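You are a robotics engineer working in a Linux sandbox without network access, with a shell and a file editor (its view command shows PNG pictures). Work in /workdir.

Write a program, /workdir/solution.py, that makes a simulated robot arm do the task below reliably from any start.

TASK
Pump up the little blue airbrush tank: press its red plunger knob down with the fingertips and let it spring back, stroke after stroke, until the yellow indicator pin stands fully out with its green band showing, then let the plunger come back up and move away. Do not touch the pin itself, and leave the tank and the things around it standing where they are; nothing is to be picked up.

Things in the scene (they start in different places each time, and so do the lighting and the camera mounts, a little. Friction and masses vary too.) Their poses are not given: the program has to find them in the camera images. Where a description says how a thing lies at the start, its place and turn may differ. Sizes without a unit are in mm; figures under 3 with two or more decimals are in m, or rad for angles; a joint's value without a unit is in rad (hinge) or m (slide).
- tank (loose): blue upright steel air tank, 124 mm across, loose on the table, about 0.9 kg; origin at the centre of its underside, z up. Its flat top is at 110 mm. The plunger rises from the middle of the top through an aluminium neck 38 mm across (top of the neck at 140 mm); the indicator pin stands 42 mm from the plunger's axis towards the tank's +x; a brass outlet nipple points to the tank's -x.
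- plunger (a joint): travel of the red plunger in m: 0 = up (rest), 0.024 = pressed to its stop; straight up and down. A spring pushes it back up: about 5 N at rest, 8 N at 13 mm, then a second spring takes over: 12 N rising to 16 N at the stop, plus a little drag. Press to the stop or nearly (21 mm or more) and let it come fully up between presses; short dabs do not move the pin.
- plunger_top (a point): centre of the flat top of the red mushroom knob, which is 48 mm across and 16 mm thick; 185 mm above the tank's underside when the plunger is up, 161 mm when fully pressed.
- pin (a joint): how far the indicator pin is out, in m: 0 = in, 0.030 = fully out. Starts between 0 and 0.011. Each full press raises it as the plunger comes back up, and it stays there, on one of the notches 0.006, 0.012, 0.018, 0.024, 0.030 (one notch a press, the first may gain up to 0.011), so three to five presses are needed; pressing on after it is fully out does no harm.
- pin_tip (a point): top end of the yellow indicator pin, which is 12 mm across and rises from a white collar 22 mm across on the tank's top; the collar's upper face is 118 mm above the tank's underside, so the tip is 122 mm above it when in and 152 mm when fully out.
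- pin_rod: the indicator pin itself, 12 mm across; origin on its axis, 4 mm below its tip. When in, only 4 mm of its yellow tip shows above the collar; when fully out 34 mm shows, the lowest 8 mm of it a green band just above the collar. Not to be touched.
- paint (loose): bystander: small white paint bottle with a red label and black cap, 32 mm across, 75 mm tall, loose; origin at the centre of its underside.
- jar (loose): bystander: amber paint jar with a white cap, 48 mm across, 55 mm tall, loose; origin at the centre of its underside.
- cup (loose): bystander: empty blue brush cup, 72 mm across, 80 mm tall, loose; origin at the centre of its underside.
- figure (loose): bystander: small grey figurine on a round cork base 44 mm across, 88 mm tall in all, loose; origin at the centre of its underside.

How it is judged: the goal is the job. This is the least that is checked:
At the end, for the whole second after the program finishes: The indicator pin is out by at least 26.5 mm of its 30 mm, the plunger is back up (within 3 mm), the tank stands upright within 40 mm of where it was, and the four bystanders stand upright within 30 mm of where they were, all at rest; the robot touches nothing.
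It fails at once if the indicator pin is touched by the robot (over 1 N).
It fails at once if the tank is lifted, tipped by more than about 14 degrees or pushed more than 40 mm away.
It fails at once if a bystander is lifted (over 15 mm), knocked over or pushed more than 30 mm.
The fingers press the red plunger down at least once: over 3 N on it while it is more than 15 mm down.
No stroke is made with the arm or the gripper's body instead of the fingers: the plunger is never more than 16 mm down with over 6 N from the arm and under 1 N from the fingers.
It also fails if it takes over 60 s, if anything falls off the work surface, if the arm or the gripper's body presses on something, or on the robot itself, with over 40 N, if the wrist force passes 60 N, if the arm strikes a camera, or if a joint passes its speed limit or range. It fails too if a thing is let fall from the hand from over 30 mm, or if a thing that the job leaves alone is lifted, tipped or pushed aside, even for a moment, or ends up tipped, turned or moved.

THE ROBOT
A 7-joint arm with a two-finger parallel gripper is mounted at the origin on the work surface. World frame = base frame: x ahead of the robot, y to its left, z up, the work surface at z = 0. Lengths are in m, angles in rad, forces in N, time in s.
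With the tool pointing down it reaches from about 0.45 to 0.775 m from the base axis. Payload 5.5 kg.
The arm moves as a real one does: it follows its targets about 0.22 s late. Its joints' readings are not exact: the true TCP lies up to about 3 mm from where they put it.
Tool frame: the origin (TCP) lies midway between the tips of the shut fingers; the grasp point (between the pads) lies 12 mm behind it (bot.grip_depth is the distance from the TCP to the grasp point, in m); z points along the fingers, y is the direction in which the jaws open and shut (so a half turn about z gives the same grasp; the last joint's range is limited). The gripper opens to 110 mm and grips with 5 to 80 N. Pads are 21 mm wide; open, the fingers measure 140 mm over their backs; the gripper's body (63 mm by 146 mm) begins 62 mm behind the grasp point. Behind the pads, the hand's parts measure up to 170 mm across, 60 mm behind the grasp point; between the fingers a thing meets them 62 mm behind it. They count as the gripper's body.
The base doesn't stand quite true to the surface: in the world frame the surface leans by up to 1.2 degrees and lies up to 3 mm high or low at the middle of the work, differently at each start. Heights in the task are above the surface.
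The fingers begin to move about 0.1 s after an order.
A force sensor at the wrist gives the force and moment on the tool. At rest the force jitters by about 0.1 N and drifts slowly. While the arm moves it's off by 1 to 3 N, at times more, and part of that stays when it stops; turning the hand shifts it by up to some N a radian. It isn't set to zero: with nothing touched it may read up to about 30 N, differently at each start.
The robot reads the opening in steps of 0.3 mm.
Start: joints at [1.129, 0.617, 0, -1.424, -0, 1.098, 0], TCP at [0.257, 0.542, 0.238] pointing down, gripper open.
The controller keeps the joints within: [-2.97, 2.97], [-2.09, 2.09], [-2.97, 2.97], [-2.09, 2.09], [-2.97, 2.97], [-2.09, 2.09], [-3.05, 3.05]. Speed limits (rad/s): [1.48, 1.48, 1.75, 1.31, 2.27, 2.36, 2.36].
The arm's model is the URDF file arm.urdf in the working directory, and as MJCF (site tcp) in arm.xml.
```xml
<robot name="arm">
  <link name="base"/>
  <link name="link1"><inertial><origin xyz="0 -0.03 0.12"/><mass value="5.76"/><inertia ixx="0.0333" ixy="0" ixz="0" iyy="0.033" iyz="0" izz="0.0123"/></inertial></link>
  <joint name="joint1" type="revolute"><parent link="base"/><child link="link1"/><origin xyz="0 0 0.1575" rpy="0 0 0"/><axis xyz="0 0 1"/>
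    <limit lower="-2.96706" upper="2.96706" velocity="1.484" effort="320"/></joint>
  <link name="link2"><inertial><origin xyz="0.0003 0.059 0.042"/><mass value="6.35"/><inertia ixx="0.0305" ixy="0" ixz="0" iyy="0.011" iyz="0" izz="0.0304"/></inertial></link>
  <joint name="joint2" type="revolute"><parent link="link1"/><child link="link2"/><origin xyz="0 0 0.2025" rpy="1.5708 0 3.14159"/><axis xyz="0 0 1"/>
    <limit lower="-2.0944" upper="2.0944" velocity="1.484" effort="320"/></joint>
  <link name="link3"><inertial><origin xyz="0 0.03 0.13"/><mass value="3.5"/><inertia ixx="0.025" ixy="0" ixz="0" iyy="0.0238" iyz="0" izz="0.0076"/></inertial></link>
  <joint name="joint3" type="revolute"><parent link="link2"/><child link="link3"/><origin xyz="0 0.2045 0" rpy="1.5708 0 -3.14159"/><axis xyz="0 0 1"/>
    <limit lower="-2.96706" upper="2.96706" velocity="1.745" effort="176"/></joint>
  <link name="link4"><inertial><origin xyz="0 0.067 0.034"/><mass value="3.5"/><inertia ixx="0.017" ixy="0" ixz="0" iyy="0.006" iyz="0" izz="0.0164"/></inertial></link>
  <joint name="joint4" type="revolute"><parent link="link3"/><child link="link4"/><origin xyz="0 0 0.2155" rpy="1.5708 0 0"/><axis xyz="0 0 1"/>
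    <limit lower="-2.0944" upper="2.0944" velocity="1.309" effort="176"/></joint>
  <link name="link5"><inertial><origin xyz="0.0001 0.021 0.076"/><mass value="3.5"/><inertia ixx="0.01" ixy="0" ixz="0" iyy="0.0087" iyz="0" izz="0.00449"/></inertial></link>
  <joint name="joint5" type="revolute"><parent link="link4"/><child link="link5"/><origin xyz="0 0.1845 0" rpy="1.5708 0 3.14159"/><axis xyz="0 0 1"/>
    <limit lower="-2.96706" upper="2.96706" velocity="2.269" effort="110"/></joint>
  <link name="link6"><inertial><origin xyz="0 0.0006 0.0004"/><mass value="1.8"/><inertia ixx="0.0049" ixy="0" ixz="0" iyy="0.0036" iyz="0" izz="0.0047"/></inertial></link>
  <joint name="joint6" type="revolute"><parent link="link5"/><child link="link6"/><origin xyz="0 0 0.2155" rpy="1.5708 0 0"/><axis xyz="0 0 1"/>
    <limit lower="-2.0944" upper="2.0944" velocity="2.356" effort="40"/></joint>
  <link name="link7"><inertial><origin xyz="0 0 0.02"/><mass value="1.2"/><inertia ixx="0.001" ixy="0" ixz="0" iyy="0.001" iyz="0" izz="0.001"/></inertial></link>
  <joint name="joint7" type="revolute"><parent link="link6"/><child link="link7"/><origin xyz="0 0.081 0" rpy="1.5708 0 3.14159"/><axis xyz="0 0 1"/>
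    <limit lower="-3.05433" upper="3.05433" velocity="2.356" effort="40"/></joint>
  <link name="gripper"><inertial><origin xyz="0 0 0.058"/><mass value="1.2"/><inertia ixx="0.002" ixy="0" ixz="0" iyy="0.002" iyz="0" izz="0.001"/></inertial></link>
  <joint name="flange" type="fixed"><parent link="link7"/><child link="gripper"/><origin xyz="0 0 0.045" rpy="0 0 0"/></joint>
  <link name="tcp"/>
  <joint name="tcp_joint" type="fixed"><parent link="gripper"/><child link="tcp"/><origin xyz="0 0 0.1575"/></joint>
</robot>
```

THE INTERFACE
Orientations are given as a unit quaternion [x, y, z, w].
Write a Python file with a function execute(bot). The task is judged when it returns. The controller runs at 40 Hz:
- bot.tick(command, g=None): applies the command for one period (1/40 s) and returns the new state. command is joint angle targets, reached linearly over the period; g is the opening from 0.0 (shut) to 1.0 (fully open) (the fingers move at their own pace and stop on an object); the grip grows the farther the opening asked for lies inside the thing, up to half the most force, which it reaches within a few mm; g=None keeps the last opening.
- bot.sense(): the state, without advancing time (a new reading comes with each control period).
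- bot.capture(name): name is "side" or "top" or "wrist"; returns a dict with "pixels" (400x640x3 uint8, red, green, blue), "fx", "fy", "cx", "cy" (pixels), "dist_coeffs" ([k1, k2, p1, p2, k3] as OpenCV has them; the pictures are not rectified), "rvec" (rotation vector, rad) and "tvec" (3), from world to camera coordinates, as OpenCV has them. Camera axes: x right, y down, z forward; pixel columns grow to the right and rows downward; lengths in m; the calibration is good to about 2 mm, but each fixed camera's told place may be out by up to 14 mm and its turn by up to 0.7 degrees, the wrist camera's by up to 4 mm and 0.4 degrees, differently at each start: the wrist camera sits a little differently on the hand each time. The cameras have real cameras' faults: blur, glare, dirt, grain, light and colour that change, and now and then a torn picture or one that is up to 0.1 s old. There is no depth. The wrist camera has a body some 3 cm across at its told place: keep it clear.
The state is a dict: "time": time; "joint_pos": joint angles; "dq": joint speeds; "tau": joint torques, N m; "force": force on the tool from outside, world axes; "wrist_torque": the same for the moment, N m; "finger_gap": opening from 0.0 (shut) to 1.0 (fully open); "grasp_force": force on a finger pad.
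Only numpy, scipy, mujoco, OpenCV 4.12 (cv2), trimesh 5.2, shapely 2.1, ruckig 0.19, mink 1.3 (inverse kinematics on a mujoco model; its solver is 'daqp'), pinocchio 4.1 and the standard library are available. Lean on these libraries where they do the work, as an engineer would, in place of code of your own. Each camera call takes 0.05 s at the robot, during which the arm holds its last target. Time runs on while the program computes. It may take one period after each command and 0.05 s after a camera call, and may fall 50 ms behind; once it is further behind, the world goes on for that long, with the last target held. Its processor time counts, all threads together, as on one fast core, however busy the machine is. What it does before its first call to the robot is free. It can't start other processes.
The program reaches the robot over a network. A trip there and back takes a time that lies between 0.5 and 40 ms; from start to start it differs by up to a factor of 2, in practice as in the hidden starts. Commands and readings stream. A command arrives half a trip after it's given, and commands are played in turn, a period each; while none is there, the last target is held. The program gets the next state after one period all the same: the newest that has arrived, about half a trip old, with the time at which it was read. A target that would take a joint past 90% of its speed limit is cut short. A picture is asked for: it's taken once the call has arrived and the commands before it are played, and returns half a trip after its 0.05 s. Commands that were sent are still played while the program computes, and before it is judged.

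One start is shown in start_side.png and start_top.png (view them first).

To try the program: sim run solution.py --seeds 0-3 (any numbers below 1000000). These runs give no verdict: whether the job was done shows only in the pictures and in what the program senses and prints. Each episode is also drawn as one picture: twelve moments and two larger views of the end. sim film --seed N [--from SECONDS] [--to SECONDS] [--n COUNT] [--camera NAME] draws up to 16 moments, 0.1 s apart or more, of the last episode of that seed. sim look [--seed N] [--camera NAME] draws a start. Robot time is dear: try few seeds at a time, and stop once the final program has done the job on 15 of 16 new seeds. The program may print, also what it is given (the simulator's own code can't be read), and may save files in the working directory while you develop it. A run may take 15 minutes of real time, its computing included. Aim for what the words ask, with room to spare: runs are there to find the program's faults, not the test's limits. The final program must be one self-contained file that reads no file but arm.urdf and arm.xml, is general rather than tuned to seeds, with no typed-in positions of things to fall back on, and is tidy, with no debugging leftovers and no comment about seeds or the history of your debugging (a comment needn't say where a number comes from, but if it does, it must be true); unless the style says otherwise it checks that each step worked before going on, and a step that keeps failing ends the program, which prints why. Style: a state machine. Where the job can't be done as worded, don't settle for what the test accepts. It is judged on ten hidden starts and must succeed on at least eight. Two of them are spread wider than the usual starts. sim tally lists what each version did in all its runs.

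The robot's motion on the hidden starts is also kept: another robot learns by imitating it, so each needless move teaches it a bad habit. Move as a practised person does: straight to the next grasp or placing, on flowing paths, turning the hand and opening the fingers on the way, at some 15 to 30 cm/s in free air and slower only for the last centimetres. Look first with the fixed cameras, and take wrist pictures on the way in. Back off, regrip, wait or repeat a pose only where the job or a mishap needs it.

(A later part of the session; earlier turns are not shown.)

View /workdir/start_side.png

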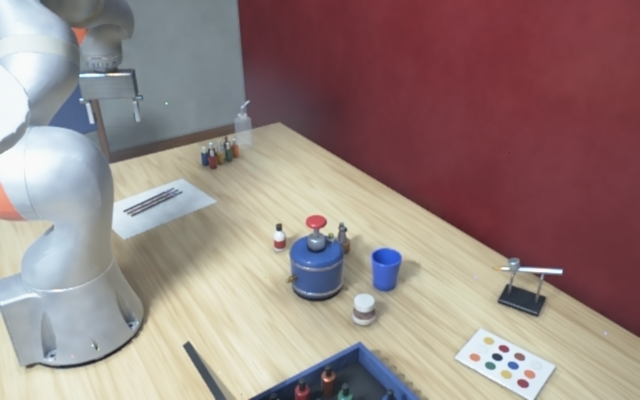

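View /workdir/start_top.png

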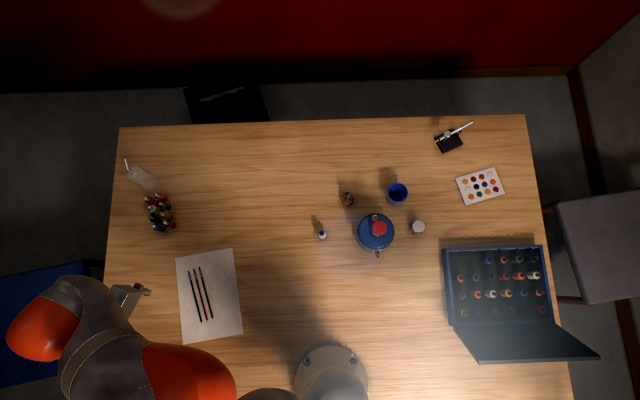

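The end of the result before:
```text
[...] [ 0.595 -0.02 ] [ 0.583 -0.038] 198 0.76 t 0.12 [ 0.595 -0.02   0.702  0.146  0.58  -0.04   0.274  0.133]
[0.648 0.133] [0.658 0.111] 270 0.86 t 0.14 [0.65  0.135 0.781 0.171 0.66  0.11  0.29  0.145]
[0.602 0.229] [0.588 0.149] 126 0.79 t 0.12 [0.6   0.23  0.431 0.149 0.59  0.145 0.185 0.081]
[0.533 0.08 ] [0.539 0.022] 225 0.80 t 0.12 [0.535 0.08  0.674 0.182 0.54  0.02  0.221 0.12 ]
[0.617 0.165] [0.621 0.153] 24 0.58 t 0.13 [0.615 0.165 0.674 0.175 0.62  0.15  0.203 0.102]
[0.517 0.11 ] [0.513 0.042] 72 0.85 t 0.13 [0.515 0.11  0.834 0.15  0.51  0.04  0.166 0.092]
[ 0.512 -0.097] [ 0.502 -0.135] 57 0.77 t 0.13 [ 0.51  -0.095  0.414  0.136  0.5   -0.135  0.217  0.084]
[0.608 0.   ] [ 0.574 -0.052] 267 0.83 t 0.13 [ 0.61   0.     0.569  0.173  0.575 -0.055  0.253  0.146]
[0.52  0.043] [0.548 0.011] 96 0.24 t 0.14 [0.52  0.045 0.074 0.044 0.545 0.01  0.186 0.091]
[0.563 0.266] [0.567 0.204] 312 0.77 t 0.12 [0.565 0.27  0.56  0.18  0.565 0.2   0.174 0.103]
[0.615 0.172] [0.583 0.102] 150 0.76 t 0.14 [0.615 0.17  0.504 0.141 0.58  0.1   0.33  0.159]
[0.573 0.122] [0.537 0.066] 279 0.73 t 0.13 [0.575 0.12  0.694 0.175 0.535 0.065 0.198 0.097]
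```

```bash
cd /workdir; cat > mot.py <<'E'

PERIOD=1/40
class Arm:
    def __init__(self, bot):
        self.bot = bot
        self.model = mujoco.MjModel.from_xml_path("arm.xml")
        self.data = mujoco.MjData(self.model)
        self.config = mink.Configuration(self.model)
        self.task = mink.FrameTask("tcp", "site", position_cost=1.0, orientation_cost=0.5)
        self.posture = mink.PostureTask(self.model, cost=[0, 0, 0.05, 0, 0, 0, 0])
        self.posture.set_target(np.zeros(7))
        self.limits = [mink.ConfigurationLimit(self.model, min_distance_from_limits=0.03)]
        self.state = bot.sense()
        self.config.update(np.array(self.state["joint_pos"]))
        self.otg = ruckig.Ruckig(4, PERIOD)
        self.plan = ruckig.InputParameter(4)
        self.step_out = ruckig.OutputParameter(4)
        q=self.config.q
        self.plan.current_position = [*self.tcp(), q[0]-q[6]]
        self.plan.target_position = self.plan.current_position
        self.plan.max_velocity=[.25,.25,.15,1.1]
        self.plan.max_acceleration=[.6,.6,.6,2.5]
        self.plan.max_jerk=[3,3,6,12]
        self.plan.per_dof_synchronization=[ruckig.Synchronization.Time]*2+[ruckig.Synchronization.No,ruckig.Synchronization.Time]
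        self.done=False
    def tcp(self):
        self.data.qpos[:] = self.state["joint_pos"]
        mujoco.mj_kinematics(self.model, self.data)
        return self.data.site("tcp").xpos.copy()
    def aim(self,xy=None,z=None,yaw=None,vz=None):
        t=list(self.plan.target_position)
        if xy is not None: t[:2]=xy
        if z is not None: t[2]=z
        if yaw is not None: t[3]=yaw
        if vz is not None: self.plan.max_velocity=[.25,.25,vz,1.1]
        self.plan.target_position=t; self.done=False
    def step(self):
        self.done=self.otg.update(self.plan,self.step_out)==ruckig.Result.Finished
        self.step_out.pass_to_input(self.plan)
        *p,yaw=self.plan.current_position
        R=mink.SO3.from_z_radians(yaw)@mink.SO3.from_y_radians(np.pi)
        self.task.set_target(mink.SE3.from_rotation_and_translation(R,np.array(p)))
        for _ in range(2):
            self.config.integrate_inplace(mink.solve_ik(self.config,[self.task,self.posture],PERIOD,"daqp",damping=1e-6,limits=self.limits),PERIOD)
        self.state=self.bot.tick(self.config.q,0.0)
    def run(self,extra=0):
        while not self.done:self.step()
        for _ in range(extra): self.step()

def wrist_knob(pic,k):
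    g=Grid(k,0.09,0.0015); s,kn=tank_score(pic,g); return g.peak(s*kn)

def execute(bot):
    a=Arm(bot)
    top,side=Picture(bot.capture('top')),Picture(bot.capture('side'))
    k=find_tank(top,side)[0][0]; b,c=find_pin_bearing(top,k)
    y0=np.arctan2(k[1],k[0]); rel=wrap(b-y0); yaw=y0+rel-np.sign(rel)*np.radians(70)
    print(k,np.degrees([b,yaw]))
    a.aim(k,0.275,yaw)
    for d in (0.08,0.004):
        while np.linalg.norm(np.array(a.plan.current_position[:2])-k)>d: a.step()
        pic=Picture(bot.capture('wrist')); k,s=wrist_knob(pic,k); print(k,s,np.degrees(find_pin_bearing(pic,k)[0])); a.aim(k)
    a.aim(z=0.172,vz=0.12)
    while a.plan.current_position[2]>0.21: a.step()
    a.aim(vz=0.03)
    for _ in range(12): a.step()
    f0=a.state['force'][2]
    while a.state['force'][2]-f0<3 and not a.done: a.step()
    zc=a.tcp()[2]; print('contact',zc)
    for i in range(6):
        a.aim(z=zc-0.022,vz=0.08 if i else 0.03); a.run(14)
        print(a.tcp(),a.state['force'][2]-f0)
        if i==0:
            a.aim(z=zc-0.027,vz=0.003)
            while not a.done and a.state['force'][2]-f0<22: a.step()
        a.aim(z=zc+0.005,vz=0.08); a.run(12)
        bot.capture('wrist')
    a.aim(z=0.28,vz=.15); a.run(12); bot.capture('wrist')
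E
cat > rec.py <<'E'

import pickle as _p, time as _t
_execute=execute
class _Rec:
    def __init__(s,b): s.b=b; s.log=[]; s.shots=[]; s.grip_depth=b.grip_depth
    def sense(s): return s.b.sense()
    def tick(s,c,g=None):
        r=s.b.tick(c,g); s.log.append((np.array(c),r)); return r
    def capture(s,n):
        r=s.b.capture(n); s.shots.append((n,len(s.log),r)); return r
def execute(bot):
    r=_Rec(bot)
    try: _execute(r)
    finally:
        f='data/r_%d.pkl'%_t.time_ns(); _p.dump((r.log,r.shots),open(f,'wb')); print(f)
E
cat vis.py mot.py rec.py > dev.py; sim run dev.py --seeds 0-1
```

```text
seed 0: ran (19.23 s)
  peaks (forces smoothed over 0.04 s; joint_speed as a share of its limit): {'wrist_N': 28.41, 'joint_speed': 0.38}
  printed:
    [ 0.655 -0.01 ] [279. -11.]
    [ 0.646  -0.0085] 0.1611579805612564 225.0
    [ 0.6445 -0.007 ] 0.23058734834194183 276.0
    contact 0.18610195479250763
    [ 0.64489486 -0.00718773  0.16503949] 15.124134861093843
    [ 0.64464459 -0.00681635  0.16527123] 15.244061885038496
    [ 0.64459872 -0.0067705   0.16520304] 14.66704067954974
    [ 0.64461025 -0.00675832  0.16522069] 14.452549832243399
    [ 0.64460698 -0.00677172  0.16519894] 14.615020220800943
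    [ 0.64460917 -0.00673481  0.16520589] 14.466543626445024
    data/r_1799215595808323232.pkl
seed 1: ran (18.81 s)
  peaks (forces smoothed over 0.04 s; joint_speed as a share of its limit): {'wrist_N': 28.1, 'joint_speed': 0.39}
  printed:
    [0.612 0.118] [273. -17.]
    [0.6255 0.1075] 0.5728234052658081 230.99999999999997
    [0.6255 0.109 ] 0.8887995481491089 270.0
    contact 0.18292436573349835
    [0.62539753 0.10888876 0.16162459] 14.6777700210074
    [0.62534444 0.10899815 0.16190781] 14.679463111251899
    [0.62534854 0.10901508 0.16190225] 14.673723683071618
    [0.62531688 0.10902287 0.16185457] 14.217597439275659
    [0.62530692 0.10898931 0.16184291] 14.102050421965915
    [0.62535111 0.10900265 0.16187389] 13.68157120987135
    data/r_1799215597376361911.pkl
seed 0 drawn, picture: /workdir/pics/film_5_0.png
seed 1 drawn, picture: /workdir/pics/film_5_1.png
2 run
```

```bash
cd /workdir; cat > show.py <<'E'
import pickle,sys,cv2,numpy as np,mujoco
m=mujoco.MjModel.from_xml_path('arm.xml');D=mujoco.MjData(m)
def fk(q):
    D.qpos[:]=q;mujoco.mj_kinematics(m,D);return D.site_xpos[0].copy()
if __name__=='__main__':
  rows=[]
  for f in sys.argv[1:]:
    log,shots=pickle.load(open(f,'rb'))
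    w=[s[2]['pixels'][...,::-1] for s in shots if s[0]=='wrist']
    while len(w)%3: w.append(w[0]*0)
    rows+=[np.hstack(w[i:i+3]) for i in range(0,len(w),3)]
  cv2.imwrite('m.png',np.vstack(rows))
E
python3 show.py data/r_*; python3 -c "
from show import *
import glob
log,sh=pickle.load(open(sorted(glob.glob('data/r_*'))[0],'rb'))
print([s[1] for s in sh])
for i,(c,s) in enumerate(log[:390]):
    if i%4==0 or 170<i<260 or i>330: print(i,'%.3f'%s['time'],np.round(fk(c)*1e3,1),np.round(fk(s['joint_pos'])*1e3,1),np.round(s['force'],1),round(s['finger_gap'],2))
"; python3 -c "import matplotlib"
```

View /workdir/m.png

View /workdir/pics/film_5_0.png

```text
[0, 0, 92, 105, 281, 353, 425, 497, 569, 641, 691]
0 0.133 [256.6 542.4 237.5] [256.5 542.4 237.5] [  5.3  10.5 -17.6] 1.0
4 0.233 [257.5 541.5 239.5] [256.6 542.4 237.6] [  5.2  10.6 -17.8] 0.99
8 0.333 [262.2 536.8 247. ] [257.  542.  238.5] [  4.8  11.  -18.2] 0.71
12 0.433 [272.7 526.3 258.7] [259.2 539.7 241.9] [  4.4  11.1 -18.3] 0.34
16 0.533 [287.8 509.8 269.3] [264.9 534.1 249. ] [  4.3  12.2 -19.5] 0.05
20 0.633 [304.7 487.9 274.4] [274.9 523.8 257.9] [  4.4  12.6 -17.9] 0.01
24 0.733 [321.7 463.3 275. ] [288.5 508.5 265.7] [  4.5  10.8 -17. ] 0.0
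28 0.833 [338.7 438.3 275. ] [304.1 488.8 270.6] [  4.8  10.3 -17. ] 0.0
32 0.933 [355.7 413.3 275. ] [320.5 466.4 273. ] [  6.4  10.1 -18.6] 0.0
36 1.033 [372.7 388.3 275. ] [337.3 442.7 274.2] [  7.3  10.9 -16.7] 0.0
40 1.133 [389.8 363.3 275. ] [354.3 418.2 274.7] [  8.   10.6 -17.9] 0.0
44 1.233 [406.8 338.3 275. ] [371.3 393.5 274.9] [  7.8  10.2 -17.7] 0.0
48 1.333 [423.8 313.3 275. ] [388.3 368.6 275. ] [  6.7   9.8 -18.1] 0.0
52 1.433 [440.8 288.3 275. ] [405.2 343.8 275. ] [  8.8   8.3 -18.2] 0.0
56 1.533 [457.8 263.3 275. ] [422.2 318.9 275.1] [  7.9   9.8 -18.3] 0.0
60 1.633 [474.8 238.3 275. ] [439.1 293.9 275. ] [  9.1   8.9 -16.6] 0.0
64 1.733 [491.8 213.3 275. ] [456.1 269.  275.1] [ 10.    9.3 -17.7] 0.0
68 1.833 [508.8 188.3 275. ] [473.  244.1 275. ] [  9.4   8.5 -17.7] 0.0
72 1.933 [525.8 163.3 275. ] [489.9 219.2 275. ] [ 10.8   8.  -17.3] 0.0
76 2.033 [542.8 138.3 275. ] [506.9 194.2 275. ] [ 10.9   8.1 -17.4] 0.0
80 2.133 [559.8 113.3 275. ] [523.9 169.3 275. ] [  9.4   7.4 -17. ] 0.0
84 2.233 [576.8  88.3 275. ] [541.  144.4 275.2] [ 10.1   7.5 -17.2] 0.0
88 2.333 [593.8  63.3 275. ] [557.9 119.4 275.2] [ 10.6   8.1 -17.4] 0.0
92 2.492 [610.8  39.  275. ] [584.4  80.4 275.2] [ 11.    4.2 -18.1] 0.0
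96 2.592 [626.9  18.3 275. ] [597.7  60.6 275.2] [  9.5   5.6 -17.6] 0.0
100 2.692 [639.2   3.2 275. ] [611.2  41.8 275.2] [ 10.3   5.2 -17.9] 0.0
104 2.792 [645.7  -5.9 275. ] [624.3  24.3 275.2] [ 11.8   4.7 -18.6] 0.0
108 2.958 [647.2  -9.4 274. ] [638.9   4.  275.1] [ 11.3   4.2 -17.3] 0.0
112 3.058 [646.6  -9.7 268. ] [643.1  -2.6 274.5] [ 11.6   4.1 -16.7] 0.0
116 3.158 [646.3  -9.4 257. ] [645.1  -6.3 271.8] [ 10.8   4.1 -17.1] 0.0
120 3.258 [646.1  -9.1 245. ] [645.9  -8.1 265.6] [ 11.3   4.4 -16.8] 0.0
124 3.358 [645.9  -8.8 233. ] [646.2  -8.7 256.6] [ 10.9   3.7 -17.6] 0.0
128 3.458 [645.6  -8.5 221. ] [646.2  -8.8 246. ] [ 10.9   4.6 -17.3] 0.0
132 3.558 [645.4  -8.3 209. ] [646.1  -8.7 234.7] [ 11.3   3.6 -17.9] 0.0
136 3.658 [645.3  -8.1 198. ] [645.9  -8.5 223. ] [ 10.3   4.2 -18.1] 0.0
140 3.758 [645.2  -8.  192. ] [645.7  -8.3 211.6] [ 11.2   4.3 -17.8] 0.0
144 3.858 [645.1  -7.9 191. ] [645.5  -8.1 202.4] [ 11.1   4.5 -18.5] 0.0
148 3.958 [645.1  -7.8 190.1] [645.3  -8.  196.6] [ 10.7   4.7 -18.4] 0.0
152 4.058 [645.   -7.6 187.1] [645.2  -7.9 193.2] [ 10.9   4.4 -17.4] 0.0
156 4.158 [644.9  -7.5 184.1] [645.1  -7.8 190.4] [ 10.9   3.8 -17.8] 0.0
160 4.258 [644.8  -7.4 181.1] [645.   -7.7 187.5] [ 11.1   4.1 -17.4] 0.0
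164 4.358 [644.7  -7.3 178.1] [645.   -7.6 184.7] [  9.9   3.8 -12.9] 0.0
168 4.458 [644.7  -7.3 175.1] [645.   -7.5 181.8] [ 10.7   3.5 -12.3] 0.0
171 4.533 [644.7  -7.2 172.9] [645.   -7.5 179.7] [ 10.8   3.3 -11.8] 0.0
172 4.558 [644.6  -7.2 172.1] [644.9  -7.4 178.9] [ 10.9   3.4 -11.6] 0.0
173 4.583 [644.6  -7.2 171.4] [644.9  -7.4 178.2] [ 10.9   2.8 -11.4] 0.0
174 4.608 [644.6  -7.2 170.6] [644.9  -7.5 177.5] [ 10.8   2.9 -11.1] 0.0
175 4.633 [644.6  -7.1 169.9] [644.9  -7.4 176.7] [ 11.    2.9 -11. ] 0.0
176 4.658 [644.6  -7.1 169.1] [644.9  -7.5 176. ] [ 11.    2.4 -10.9] 0.0
177 4.683 [644.6  -7.1 168.4] [644.9  -7.4 175.3] [ 10.6   2.1 -10.4] 0.0
178 4.708 [644.6  -7.1 167.6] [644.9  -7.3 174.5] [ 10.8   2.3 -10.3] 0.0
179 4.733 [644.6  -7.1 166.9] [644.9  -7.4 173.7] [ 11.2   2.3 -10.1] 0.0
180 4.758 [644.6  -7.1 166.1] [644.9  -7.4 173. ] [10.4  2.2 -6.1] 0.0
181 4.783 [644.5  -7.1 165.4] [644.9  -7.3 172.4] [ 9.6  2.1 -5.7] 0.0
182 4.808 [644.5  -7.  164.8] [644.9  -7.3 171.6] [ 9.5  2.  -5.3] 0.0
183 4.833 [644.5  -7.  164.4] [644.9  -7.3 170.9] [ 9.7  2.2 -5.3] 0.0
184 4.858 [644.5  -7.  164.2] [644.9  -7.3 170.2] [10.   2.  -5.4] 0.0
185 4.883 [644.5  -7.  164.1] [644.9  -7.3 169.5] [10.1  1.9 -5.2] 0.0
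186 4.908 [644.5  -7.  164.1] [644.9  -7.3 168.8] [10.4  2.  -5.4] 0.0
187 4.933 [644.5  -7.  164.1] [644.9  -7.4 168.2] [10.3  2.4 -4.4] 0.0
188 4.958 [644.5  -7.  164.1] [644.9  -7.3 167.7] [10.1  2.  -4.3] 0.0
189 4.983 [644.5  -7.  164.1] [644.9  -7.3 167.2] [10.4  1.9 -4.2] 0.0
190 5.008 [644.5  -7.  164.1] [644.9  -7.3 166.8] [10.3  1.7 -4.2] 0.0
191 5.033 [644.5  -7.  164.1] [644.9  -7.3 166.5] [10.2  1.7 -4.1] 0.0
192 5.058 [644.5  -7.  164.1] [644.9  -7.3 166.1] [10.1  1.6 -4.1] 0.0
193 5.083 [644.5  -7.  164.1] [644.9  -7.2 165.9] [10.1  1.7 -4. ] 0.0
194 5.108 [644.5  -7.  164.1] [644.9  -7.3 165.7] [ 9.9  1.6 -3.8] 0.0
195 5.133 [644.5  -7.  164.1] [644.9  -7.2 165.6] [ 9.8  1.6 -3.9] 0.0
196 5.158 [644.5  -7.  164.1] [644.9  -7.3 165.4] [ 9.8  1.5 -3.9] 0.0
197 5.183 [644.5  -7.  164.1] [644.9  -7.2 165.3] [10.   1.5 -3.7] 0.0
198 5.208 [644.5  -7.  164.1] [644.9  -7.3 165.2] [10.   1.5 -3.6] 0.0
199 5.233 [644.5  -7.  164.1] [644.9  -7.2 165.1] [10.1  1.5 -3.4] 0.0
200 5.258 [644.5  -7.  164.1] [644.9  -7.2 165. ] [10.   1.5 -3.4] 0.0
201 5.283 [644.5  -7.  164.1] [644.9  -7.2 164.9] [10.1  1.5 -3.5] 0.0
202 5.308 [644.5  -7.  164. ] [644.9  -7.2 164.9] [10.1  1.5 -3.6] 0.0
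203 5.333 [644.5  -7.  163.9] [644.9  -7.3 164.9] [10.   1.5 -3.5] 0.0
204 5.358 [644.5  -7.  163.9] [644.9  -7.2 164.9] [10.   1.6 -3.3] 0.0
205 5.383 [644.5  -7.  163.8] [644.9  -7.2 164.8] [10.1  1.7 -3.4] 0.0
206 5.408 [644.5  -7.  163.7] [644.9  -7.3 164.8] [10.   1.7 -3.5] 0.0
207 5.433 [644.5  -7.  163.6] [644.9  -7.2 164.7] [10.   1.7 -3.5] 0.0
208 5.458 [644.5  -7.  163.6] [644.9  -7.3 164.7] [ 9.9  1.5 -3.5] 0.0
209 5.483 [644.5  -7.  163.5] [644.9  -7.3 164.6] [10.   1.6 -3.4] 0.0
210 5.508 [644.5  -7.  163.4] [644.9  -7.2 164.6] [10.   1.5 -3.4] 0.0
211 5.533 [644.5  -7.  163.3] [644.9  -7.2 164.5] [10.1  1.6 -3.5] 0.0
212 5.558 [644.5  -7.  163.3] [644.9  -7.2 164.5] [10.1  1.6 -3.4] 0.0
213 5.583 [644.5  -7.  163.2] [644.9  -7.2 164.5] [10.   1.6 -3.4] 0.0
214 5.608 [644.5  -7.  163.1] [644.9  -7.2 164.3] [10.1  1.7 -3.4] 0.0
215 5.633 [644.5  -7.  163. ] [644.9  -7.2 164.3] [ 9.9  1.7 -3.4] 0.0
216 5.658 [644.5  -7.  163. ] [644.9  -7.2 164.2] [10.1  1.7 -3.5] 0.0
217 5.683 [644.5  -7.  162.9] [644.9  -7.2 164.1] [10.2  1.7 -3.3] 0.0
218 5.708 [644.5  -7.  162.8] [644.9  -7.2 164.1] [10.1  1.5 -3.4] 0.0
219 5.733 [644.5  -7.  162.7] [644.9  -7.3 164. ] [10.2  1.6 -3.2] 0.0
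220 5.758 [644.5  -7.  162.7] [644.9  -7.2 163.9] [10.1  1.6 -3.4] 0.0
221 5.783 [644.5  -7.  162.6] [644.9  -7.2 163.8] [10.1  1.5 -3.4] 0.0
222 5.808 [644.5  -7.  162.5] [644.9  -7.3 163.8] [10.1  1.8 -3.5] 0.0
223 5.833 [644.5  -7.  162.4] [644.9  -7.3 163.7] [10.1  1.7 -3.5] 0.0
224 5.858 [644.5  -7.  162.4] [644.9  -7.3 163.7] [10.1  1.8 -3.5] 0.0
225 5.883 [644.5  -7.  162.3] [644.9  -7.2 163.5] [10.1  1.7 -3.3] 0.0
226 5.908 [644.5  -7.  162.2] [644.9  -7.2 163.5] [10.1  1.8 -3.5] 0.0
227 5.933 [644.5  -7.  162.1] [644.9  -7.2 163.4] [10.2  1.9 -3.4] 0.0
228 5.958 [644.5  -7.  162.1] [644.9  -7.2 163.4] [10.1  1.8 -3.5] 0.0
229 5.983 [644.5  -7.  162. ] [644.9  -7.2 163.3] [10.1  1.8 -3.4] 0.0
230 6.008 [644.5  -7.  161.9] [644.9  -7.3 163.2] [10.   1.9 -3.3] 0.0
231 6.033 [644.5  -7.  161.8] [644.9  -7.2 163.1] [10.1  1.8 -3.4] 0.0
232 6.058 [644.5  -7.  161.8] [644.9  -7.2 163.1] [10.1  1.9 -3.4] 0.0
233 6.083 [644.5  -7.  161.7] [644.9  -7.2 163. ] [10.1  2.  -3.5] 0.0
234 6.108 [644.5  -7.  161.6] [644.9  -7.3 162.9] [10.   1.9 -3.4] 0.0
235 6.133 [644.5  -7.  161.5] [644.9  -7.2 162.8] [ 9.9  1.9 -3.6] 0.0
236 6.158 [644.5  -7.  161.5] [644.9  -7.2 162.7] [10.   1.9 -3.3] 0.0
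237 6.183 [644.5  -7.  161.4] [644.9  -7.2 162.7] [ 9.8  1.9 -2.8] 0.0
238 6.208 [644.5  -7.  161.3] [644.9  -7.2 162.6] [ 9.8  1.8 -2.8] 0.0
239 6.233 [644.5  -7.  161.2] [644.9  -7.2 162.5] [ 9.7  1.8 -2.7] 0.0
240 6.258 [644.5  -7.  161.2] [644.9  -7.2 162.5] [9.3 1.9 0.1] 0.0
241 6.283 [644.5  -7.  161.1] [644.9  -7.2 162.5] [8.4 1.9 1.8] 0.0
242 6.308 [644.5  -7.  161. ] [644.9  -7.2 162.4] [8.  1.9 3.2] 0.0
243 6.333 [644.5  -7.  160.9] [644.9  -7.2 162.4] [7.5 2.  4.9] 0.0
244 6.358 [644.5  -7.  160.9] [644.9  -7.2 162.4] [7.  2.  6.5] 0.0
245 6.383 [644.5  -7.  160.9] [644.9  -7.2 162.3] [6.5 2.  8.1] 0.0
246 6.408 [644.5  -7.  161.1] [644.9  -7.2 162.4] [6.  2.1 9.6] 0.0
247 6.433 [644.5  -7.  161.6] [644.9  -7.2 162.3] [ 5.5  2.  10.8] 0.0
248 6.458 [644.5  -7.  162.5] [644.9  -7.2 162.3] [ 5.4  2.  10.9] 0.0
249 6.483 [644.5  -7.  163.7] [644.9  -7.2 162.3] [5.6 2.  9.5] 0.0
250 6.508 [644.5  -7.  165.3] [644.9  -7.2 162.4] [6.2 1.9 5.9] 0.0
251 6.533 [644.5  -7.  167.1] [644.9  -7.2 162.5] [ 8.   1.7 -0.7] 0.0
252 6.558 [644.5  -7.  169.1] [644.8  -7.2 162.6] [ 9.6  1.5 -4.8] 0.0
253 6.583 [644.5  -7.  171.1] [644.8  -7.2 163. ] [10.4  1.6 -6. ] 0.0
254 6.608 [644.5  -7.  173.1] [644.9  -7.2 163.6] [10.8  1.6 -6.6] 0.0
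255 6.633 [644.5  -7.  175.1] [644.8  -7.2 164.3] [11.   1.6 -6.8] 0.0
256 6.658 [644.5  -7.  177.1] [644.8  -7.3 165.3] [11.8  1.5 -7.1] 0.0
257 6.683 [644.5  -7.  179.1] [644.8  -7.2 166.3] [11.9  1.3 -7.3] 0.0
258 6.708 [644.5  -7.  181.1] [644.8  -7.3 167.6] [11.8  1.2 -7.6] 0.0
259 6.733 [644.5  -7.  183. ] [644.8  -7.2 169. ] [11.2  0.8 -8.3] 0.0
260 6.758 [644.5  -7.  185. ] [644.8  -7.3 170.4] [11.3  0.7 -8.8] 0.0
264 6.858 [644.5  -7.  190.3] [644.8  -7.3 176.9] [ 12.1   0.6 -11.4] 0.0
268 6.958 [644.5  -7.  191.1] [644.8  -7.3 183.1] [ 11.3   0.9 -12.1] 0.0
272 7.058 [644.5  -7.  191.1] [644.8  -7.3 187.3] [ 10.6   4.2 -17.1] 0.0
276 7.158 [644.5  -7.  191.1] [644.6  -7.  189.2] [ 10.9   4.8 -17. ] 0.0
280 7.258 [644.5  -7.  191.1] [644.5  -7.  190.2] [ 10.8   4.6 -17.7] 0.0
284 7.417 [644.5  -7.  190.1] [644.5  -7.  190.9] [ 10.8   4.5 -17.8] 0.0
288 7.517 [644.5  -7.  184.4] [644.6  -7.  190.5] [ 11.    4.4 -17.2] 0.0
292 7.617 [644.5  -7.  176.4] [644.6  -7.  188.1] [ 10.9   4.5 -17.3] 0.0
296 7.717 [644.5  -7.  168.7] [644.6  -7.  183.3] [  9.1   5.4 -11.8] 0.0
300 7.817 [644.5  -7.  164.5] [644.6  -6.9 177.1] [  9.    6.2 -11. ] 0.0
304 7.917 [644.5  -7.  164.1] [644.6  -6.9 171.5] [ 7.5  7.2 -5.1] 0.0
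308 8.017 [644.5  -7.  164.1] [644.6  -6.8 168. ] [ 7.2  6.4 -4.9] 0.0
312 8.117 [644.5  -7.  164.1] [644.6  -6.8 166.2] [ 6.9  7.  -3.7] 0.0
316 8.217 [644.5  -7.  164.1] [644.6  -6.8 165.3] [ 6.7  7.  -3.4] 0.0
320 8.317 [644.5  -7.  164.5] [644.6  -6.8 164.9] [ 6.7  6.9 -3.3] 0.0
324 8.417 [644.5  -7.  169. ] [644.5  -6.7 165. ] [ 6.7  6.8 -4. ] 0.0
328 8.517 [644.5  -7.  176.8] [644.5  -6.8 166.7] [ 7.5  6.9 -7. ] 0.0
331 8.592 [644.5  -7.  182.8] [644.5  -6.8 169.7] [ 8.3  6.1 -9. ] 0.0
332 8.617 [644.5  -7.  184.7] [644.5  -6.8 171. ] [ 8.4  5.4 -9.4] 0.0
333 8.642 [644.5  -7.  186.5] [644.6  -6.8 172.4] [ 8.4  5.  -9.8] 0.0
334 8.667 [644.5  -7.  188.1] [644.5  -6.9 173.9] [  8.8   5.1 -11.7] 0.0
335 8.692 [644.5  -7.  189.3] [644.6  -6.9 175.4] [  8.8   5.3 -11.7] 0.0
336 8.717 [644.5  -7.  190.2] [644.6  -6.9 177. ] [  9.1   5.2 -11.2] 0.0
337 8.742 [644.5  -7.  190.7] [644.6  -6.9 178.6] [  9.4   5.2 -11.8] 0.0
338 8.767 [644.5  -7.  191. ] [644.6  -6.9 180.2] [  9.6   5.  -12.3] 0.0
339 8.792 [644.5  -7.  191.1] [644.6  -7.  181.7] [  9.4   4.9 -12.2] 0.0
340 8.817 [644.5  -7.  191.1] [644.6  -7.  183. ] [  8.8   4.9 -12.9] 0.0
341 8.842 [644.5  -7.  191.1] [644.6  -6.9 184.3] [  8.6   4.7 -12.8] 0.0
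342 8.867 [644.5  -7.  191.1] [644.6  -7.  185.4] [  8.7   4.6 -13.1] 0.0
343 8.892 [644.5  -7.  191.1] [644.6  -7.  186.3] [  8.9   4.1 -12.9] 0.0
344 8.917 [644.5  -7.  191.1] [644.6  -6.9 187.1] [ 10.9   4.4 -16.7] 0.0
345 8.942 [644.5  -7.  191.1] [644.6  -7.  187.7] [ 10.6   4.2 -17.5] 0.0
346 8.967 [644.5  -7.  191.1] [644.6  -7.  188.3] [ 10.5   3.9 -17.1] 0.0
347 8.992 [644.5  -7.  191.1] [644.6  -7.  188.8] [ 10.7   4.1 -17.1] 0.0
348 9.017 [644.5  -7.  191.1] [644.6  -7.  189.2] [ 10.7   4.3 -17.3] 0.0
349 9.042 [644.5  -7.  191.1] [644.6  -7.  189.5] [ 10.6   4.2 -17.3] 0.0
350 9.067 [644.5  -7.  191.1] [644.5  -7.  189.8] [ 10.6   4.2 -17.6] 0.0
351 9.092 [644.5  -7.  191.1] [644.5  -7.  190. ] [ 10.5   4.2 -17.4] 0.0
352 9.117 [644.5  -7.  191.1] [644.5  -7.  190.2] [ 10.6   4.2 -17.6] 0.0
353 9.208 [644.5  -7.  191.1] [644.5  -7.  190.7] [ 10.6   4.2 -17.8] 0.0
354 9.233 [644.5  -7.  191. ] [644.5  -7.  190.7] [ 10.7   4.4 -17.7] 0.0
355 9.258 [644.5  -7.  190.7] [644.5  -7.  190.8] [ 10.7   4.3 -17.6] 0.0
356 9.283 [644.5  -7.  190.1] [644.5  -7.  190.9] [ 10.8   4.4 -17.6] 0.0
357 9.308 [644.5  -7.  189.2] [644.5  -7.  190.8] [ 10.8   4.3 -17.5] 0.0
358 9.333 [644.5  -7.  187.9] [644.5  -7.  190.8] [ 10.9   4.4 -17.4] 0.0
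359 9.358 [644.5  -7.  186.2] [644.6  -7.  190.7] [ 10.8   4.5 -17.3] 0.0
360 9.383 [644.5  -7.  184.4] [644.5  -7.  190.5] [ 10.8   4.4 -17.1] 0.0
361 9.408 [644.5  -7.  182.4] [644.6  -7.  190.1] [ 10.6   4.4 -16.7] 0.0
362 9.433 [644.5  -7.  180.4] [644.5  -7.  189.6] [ 10.8   4.5 -16.8] 0.0
363 9.458 [644.5  -7.  178.4] [644.5  -7.  188.9] [ 10.8   4.2 -16.8] 0.0
364 9.483 [644.5  -7.  176.4] [644.6  -7.  188.1] [ 10.7   4.3 -16.8] 0.0
365 9.508 [644.5  -7.  174.4] [644.6  -7.1 187.1] [ 10.6   4.5 -17.3] 0.0
366 9.533 [644.5  -7.  172.4] [644.6  -7.  185.9] [ 10.    5.  -12.2] 0.0
367 9.558 [644.5  -7.  170.5] [644.6  -7.  184.6] [  9.5   4.8 -11.9] 0.0
368 9.583 [644.5  -7.  168.7] [644.6  -6.9 183.3] [  9.3   5.1 -11.5] 0.0
369 9.608 [644.5  -7.  167.1] [644.6  -6.9 181.8] [  9.7   5.  -10.6] 0.0
370 9.633 [644.5  -7.  165.9] [644.6  -6.9 180.3] [  9.6   5.1 -11. ] 0.0
371 9.658 [644.5  -7.  165. ] [644.6  -6.9 178.7] [  9.3   5.1 -10.6] 0.0
372 9.683 [644.5  -7.  164.5] [644.6  -6.9 177.1] [  9.2   5.6 -10.5] 0.0
373 9.708 [644.5  -7.  164.2] [644.6  -6.9 175.4] [  8.7   5.9 -11.1] 0.0
374 9.733 [644.5  -7.  164.1] [644.6  -6.9 174. ] [  9.    6.  -10.7] 0.0
375 9.758 [644.5  -7.  164.1] [644.6  -6.8 172.7] [ 8.4  6.2 -5.7] 0.0
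376 9.783 [644.5  -7.  164.1] [644.6  -6.9 171.4] [ 7.6  6.4 -5.5] 0.0
377 9.808 [644.5  -7.  164.1] [644.6  -6.9 170.4] [ 7.4  6.3 -5.2] 0.0
378 9.833 [644.5  -7.  164.1] [644.6  -6.9 169.5] [ 7.5  6.6 -4.7] 0.0
379 9.858 [644.5  -7.  164.1] [644.6  -6.8 168.7] [ 7.1  6.5 -4.7] 0.0
380 9.883 [644.5  -7.  164.1] [644.6  -6.8 168. ] [ 7.2  6.5 -4.8] 0.0
381 9.908 [644.5  -7.  164.1] [644.6  -6.8 167.4] [ 7.2  6.9 -4.9] 0.0
382 9.933 [644.5  -7.  164.1] [644.6  -6.8 166.9] [ 7.1  6.9 -5.1] 0.0
383 9.958 [644.5  -7.  164.1] [644.6  -6.8 166.5] [ 7.1  6.8 -4.8] 0.0
384 9.983 [644.5  -7.  164.1] [644.6  -6.8 166.2] [ 6.8  6.9 -4.4] 0.0
385 10.008 [644.5  -7.  164.1] [644.6  -6.7 165.9] [ 6.9  6.9 -4.4] 0.0
386 10.033 [644.5  -7.  164.1] [644.6  -6.8 165.7] [ 7.   7.1 -4.4] 0.0
387 10.058 [644.5  -7.  164.1] [644.6  -6.8 165.5] [ 7.1  7.1 -4. ] 0.0
388 10.083 [644.5  -7.  164.1] [644.6  -6.7 165.4] [ 7.  7. -4.] 0.0
389 10.108 [644.5  -7.  164.1] [644.6  -6.8 165.2] [ 6.9  6.9 -3.9] 0.0
Traceback (most recent call last):
  File "<string>", line 1, in <module>
    import matplotlib
ModuleNotFoundError: No module named 'matplotlib'
```

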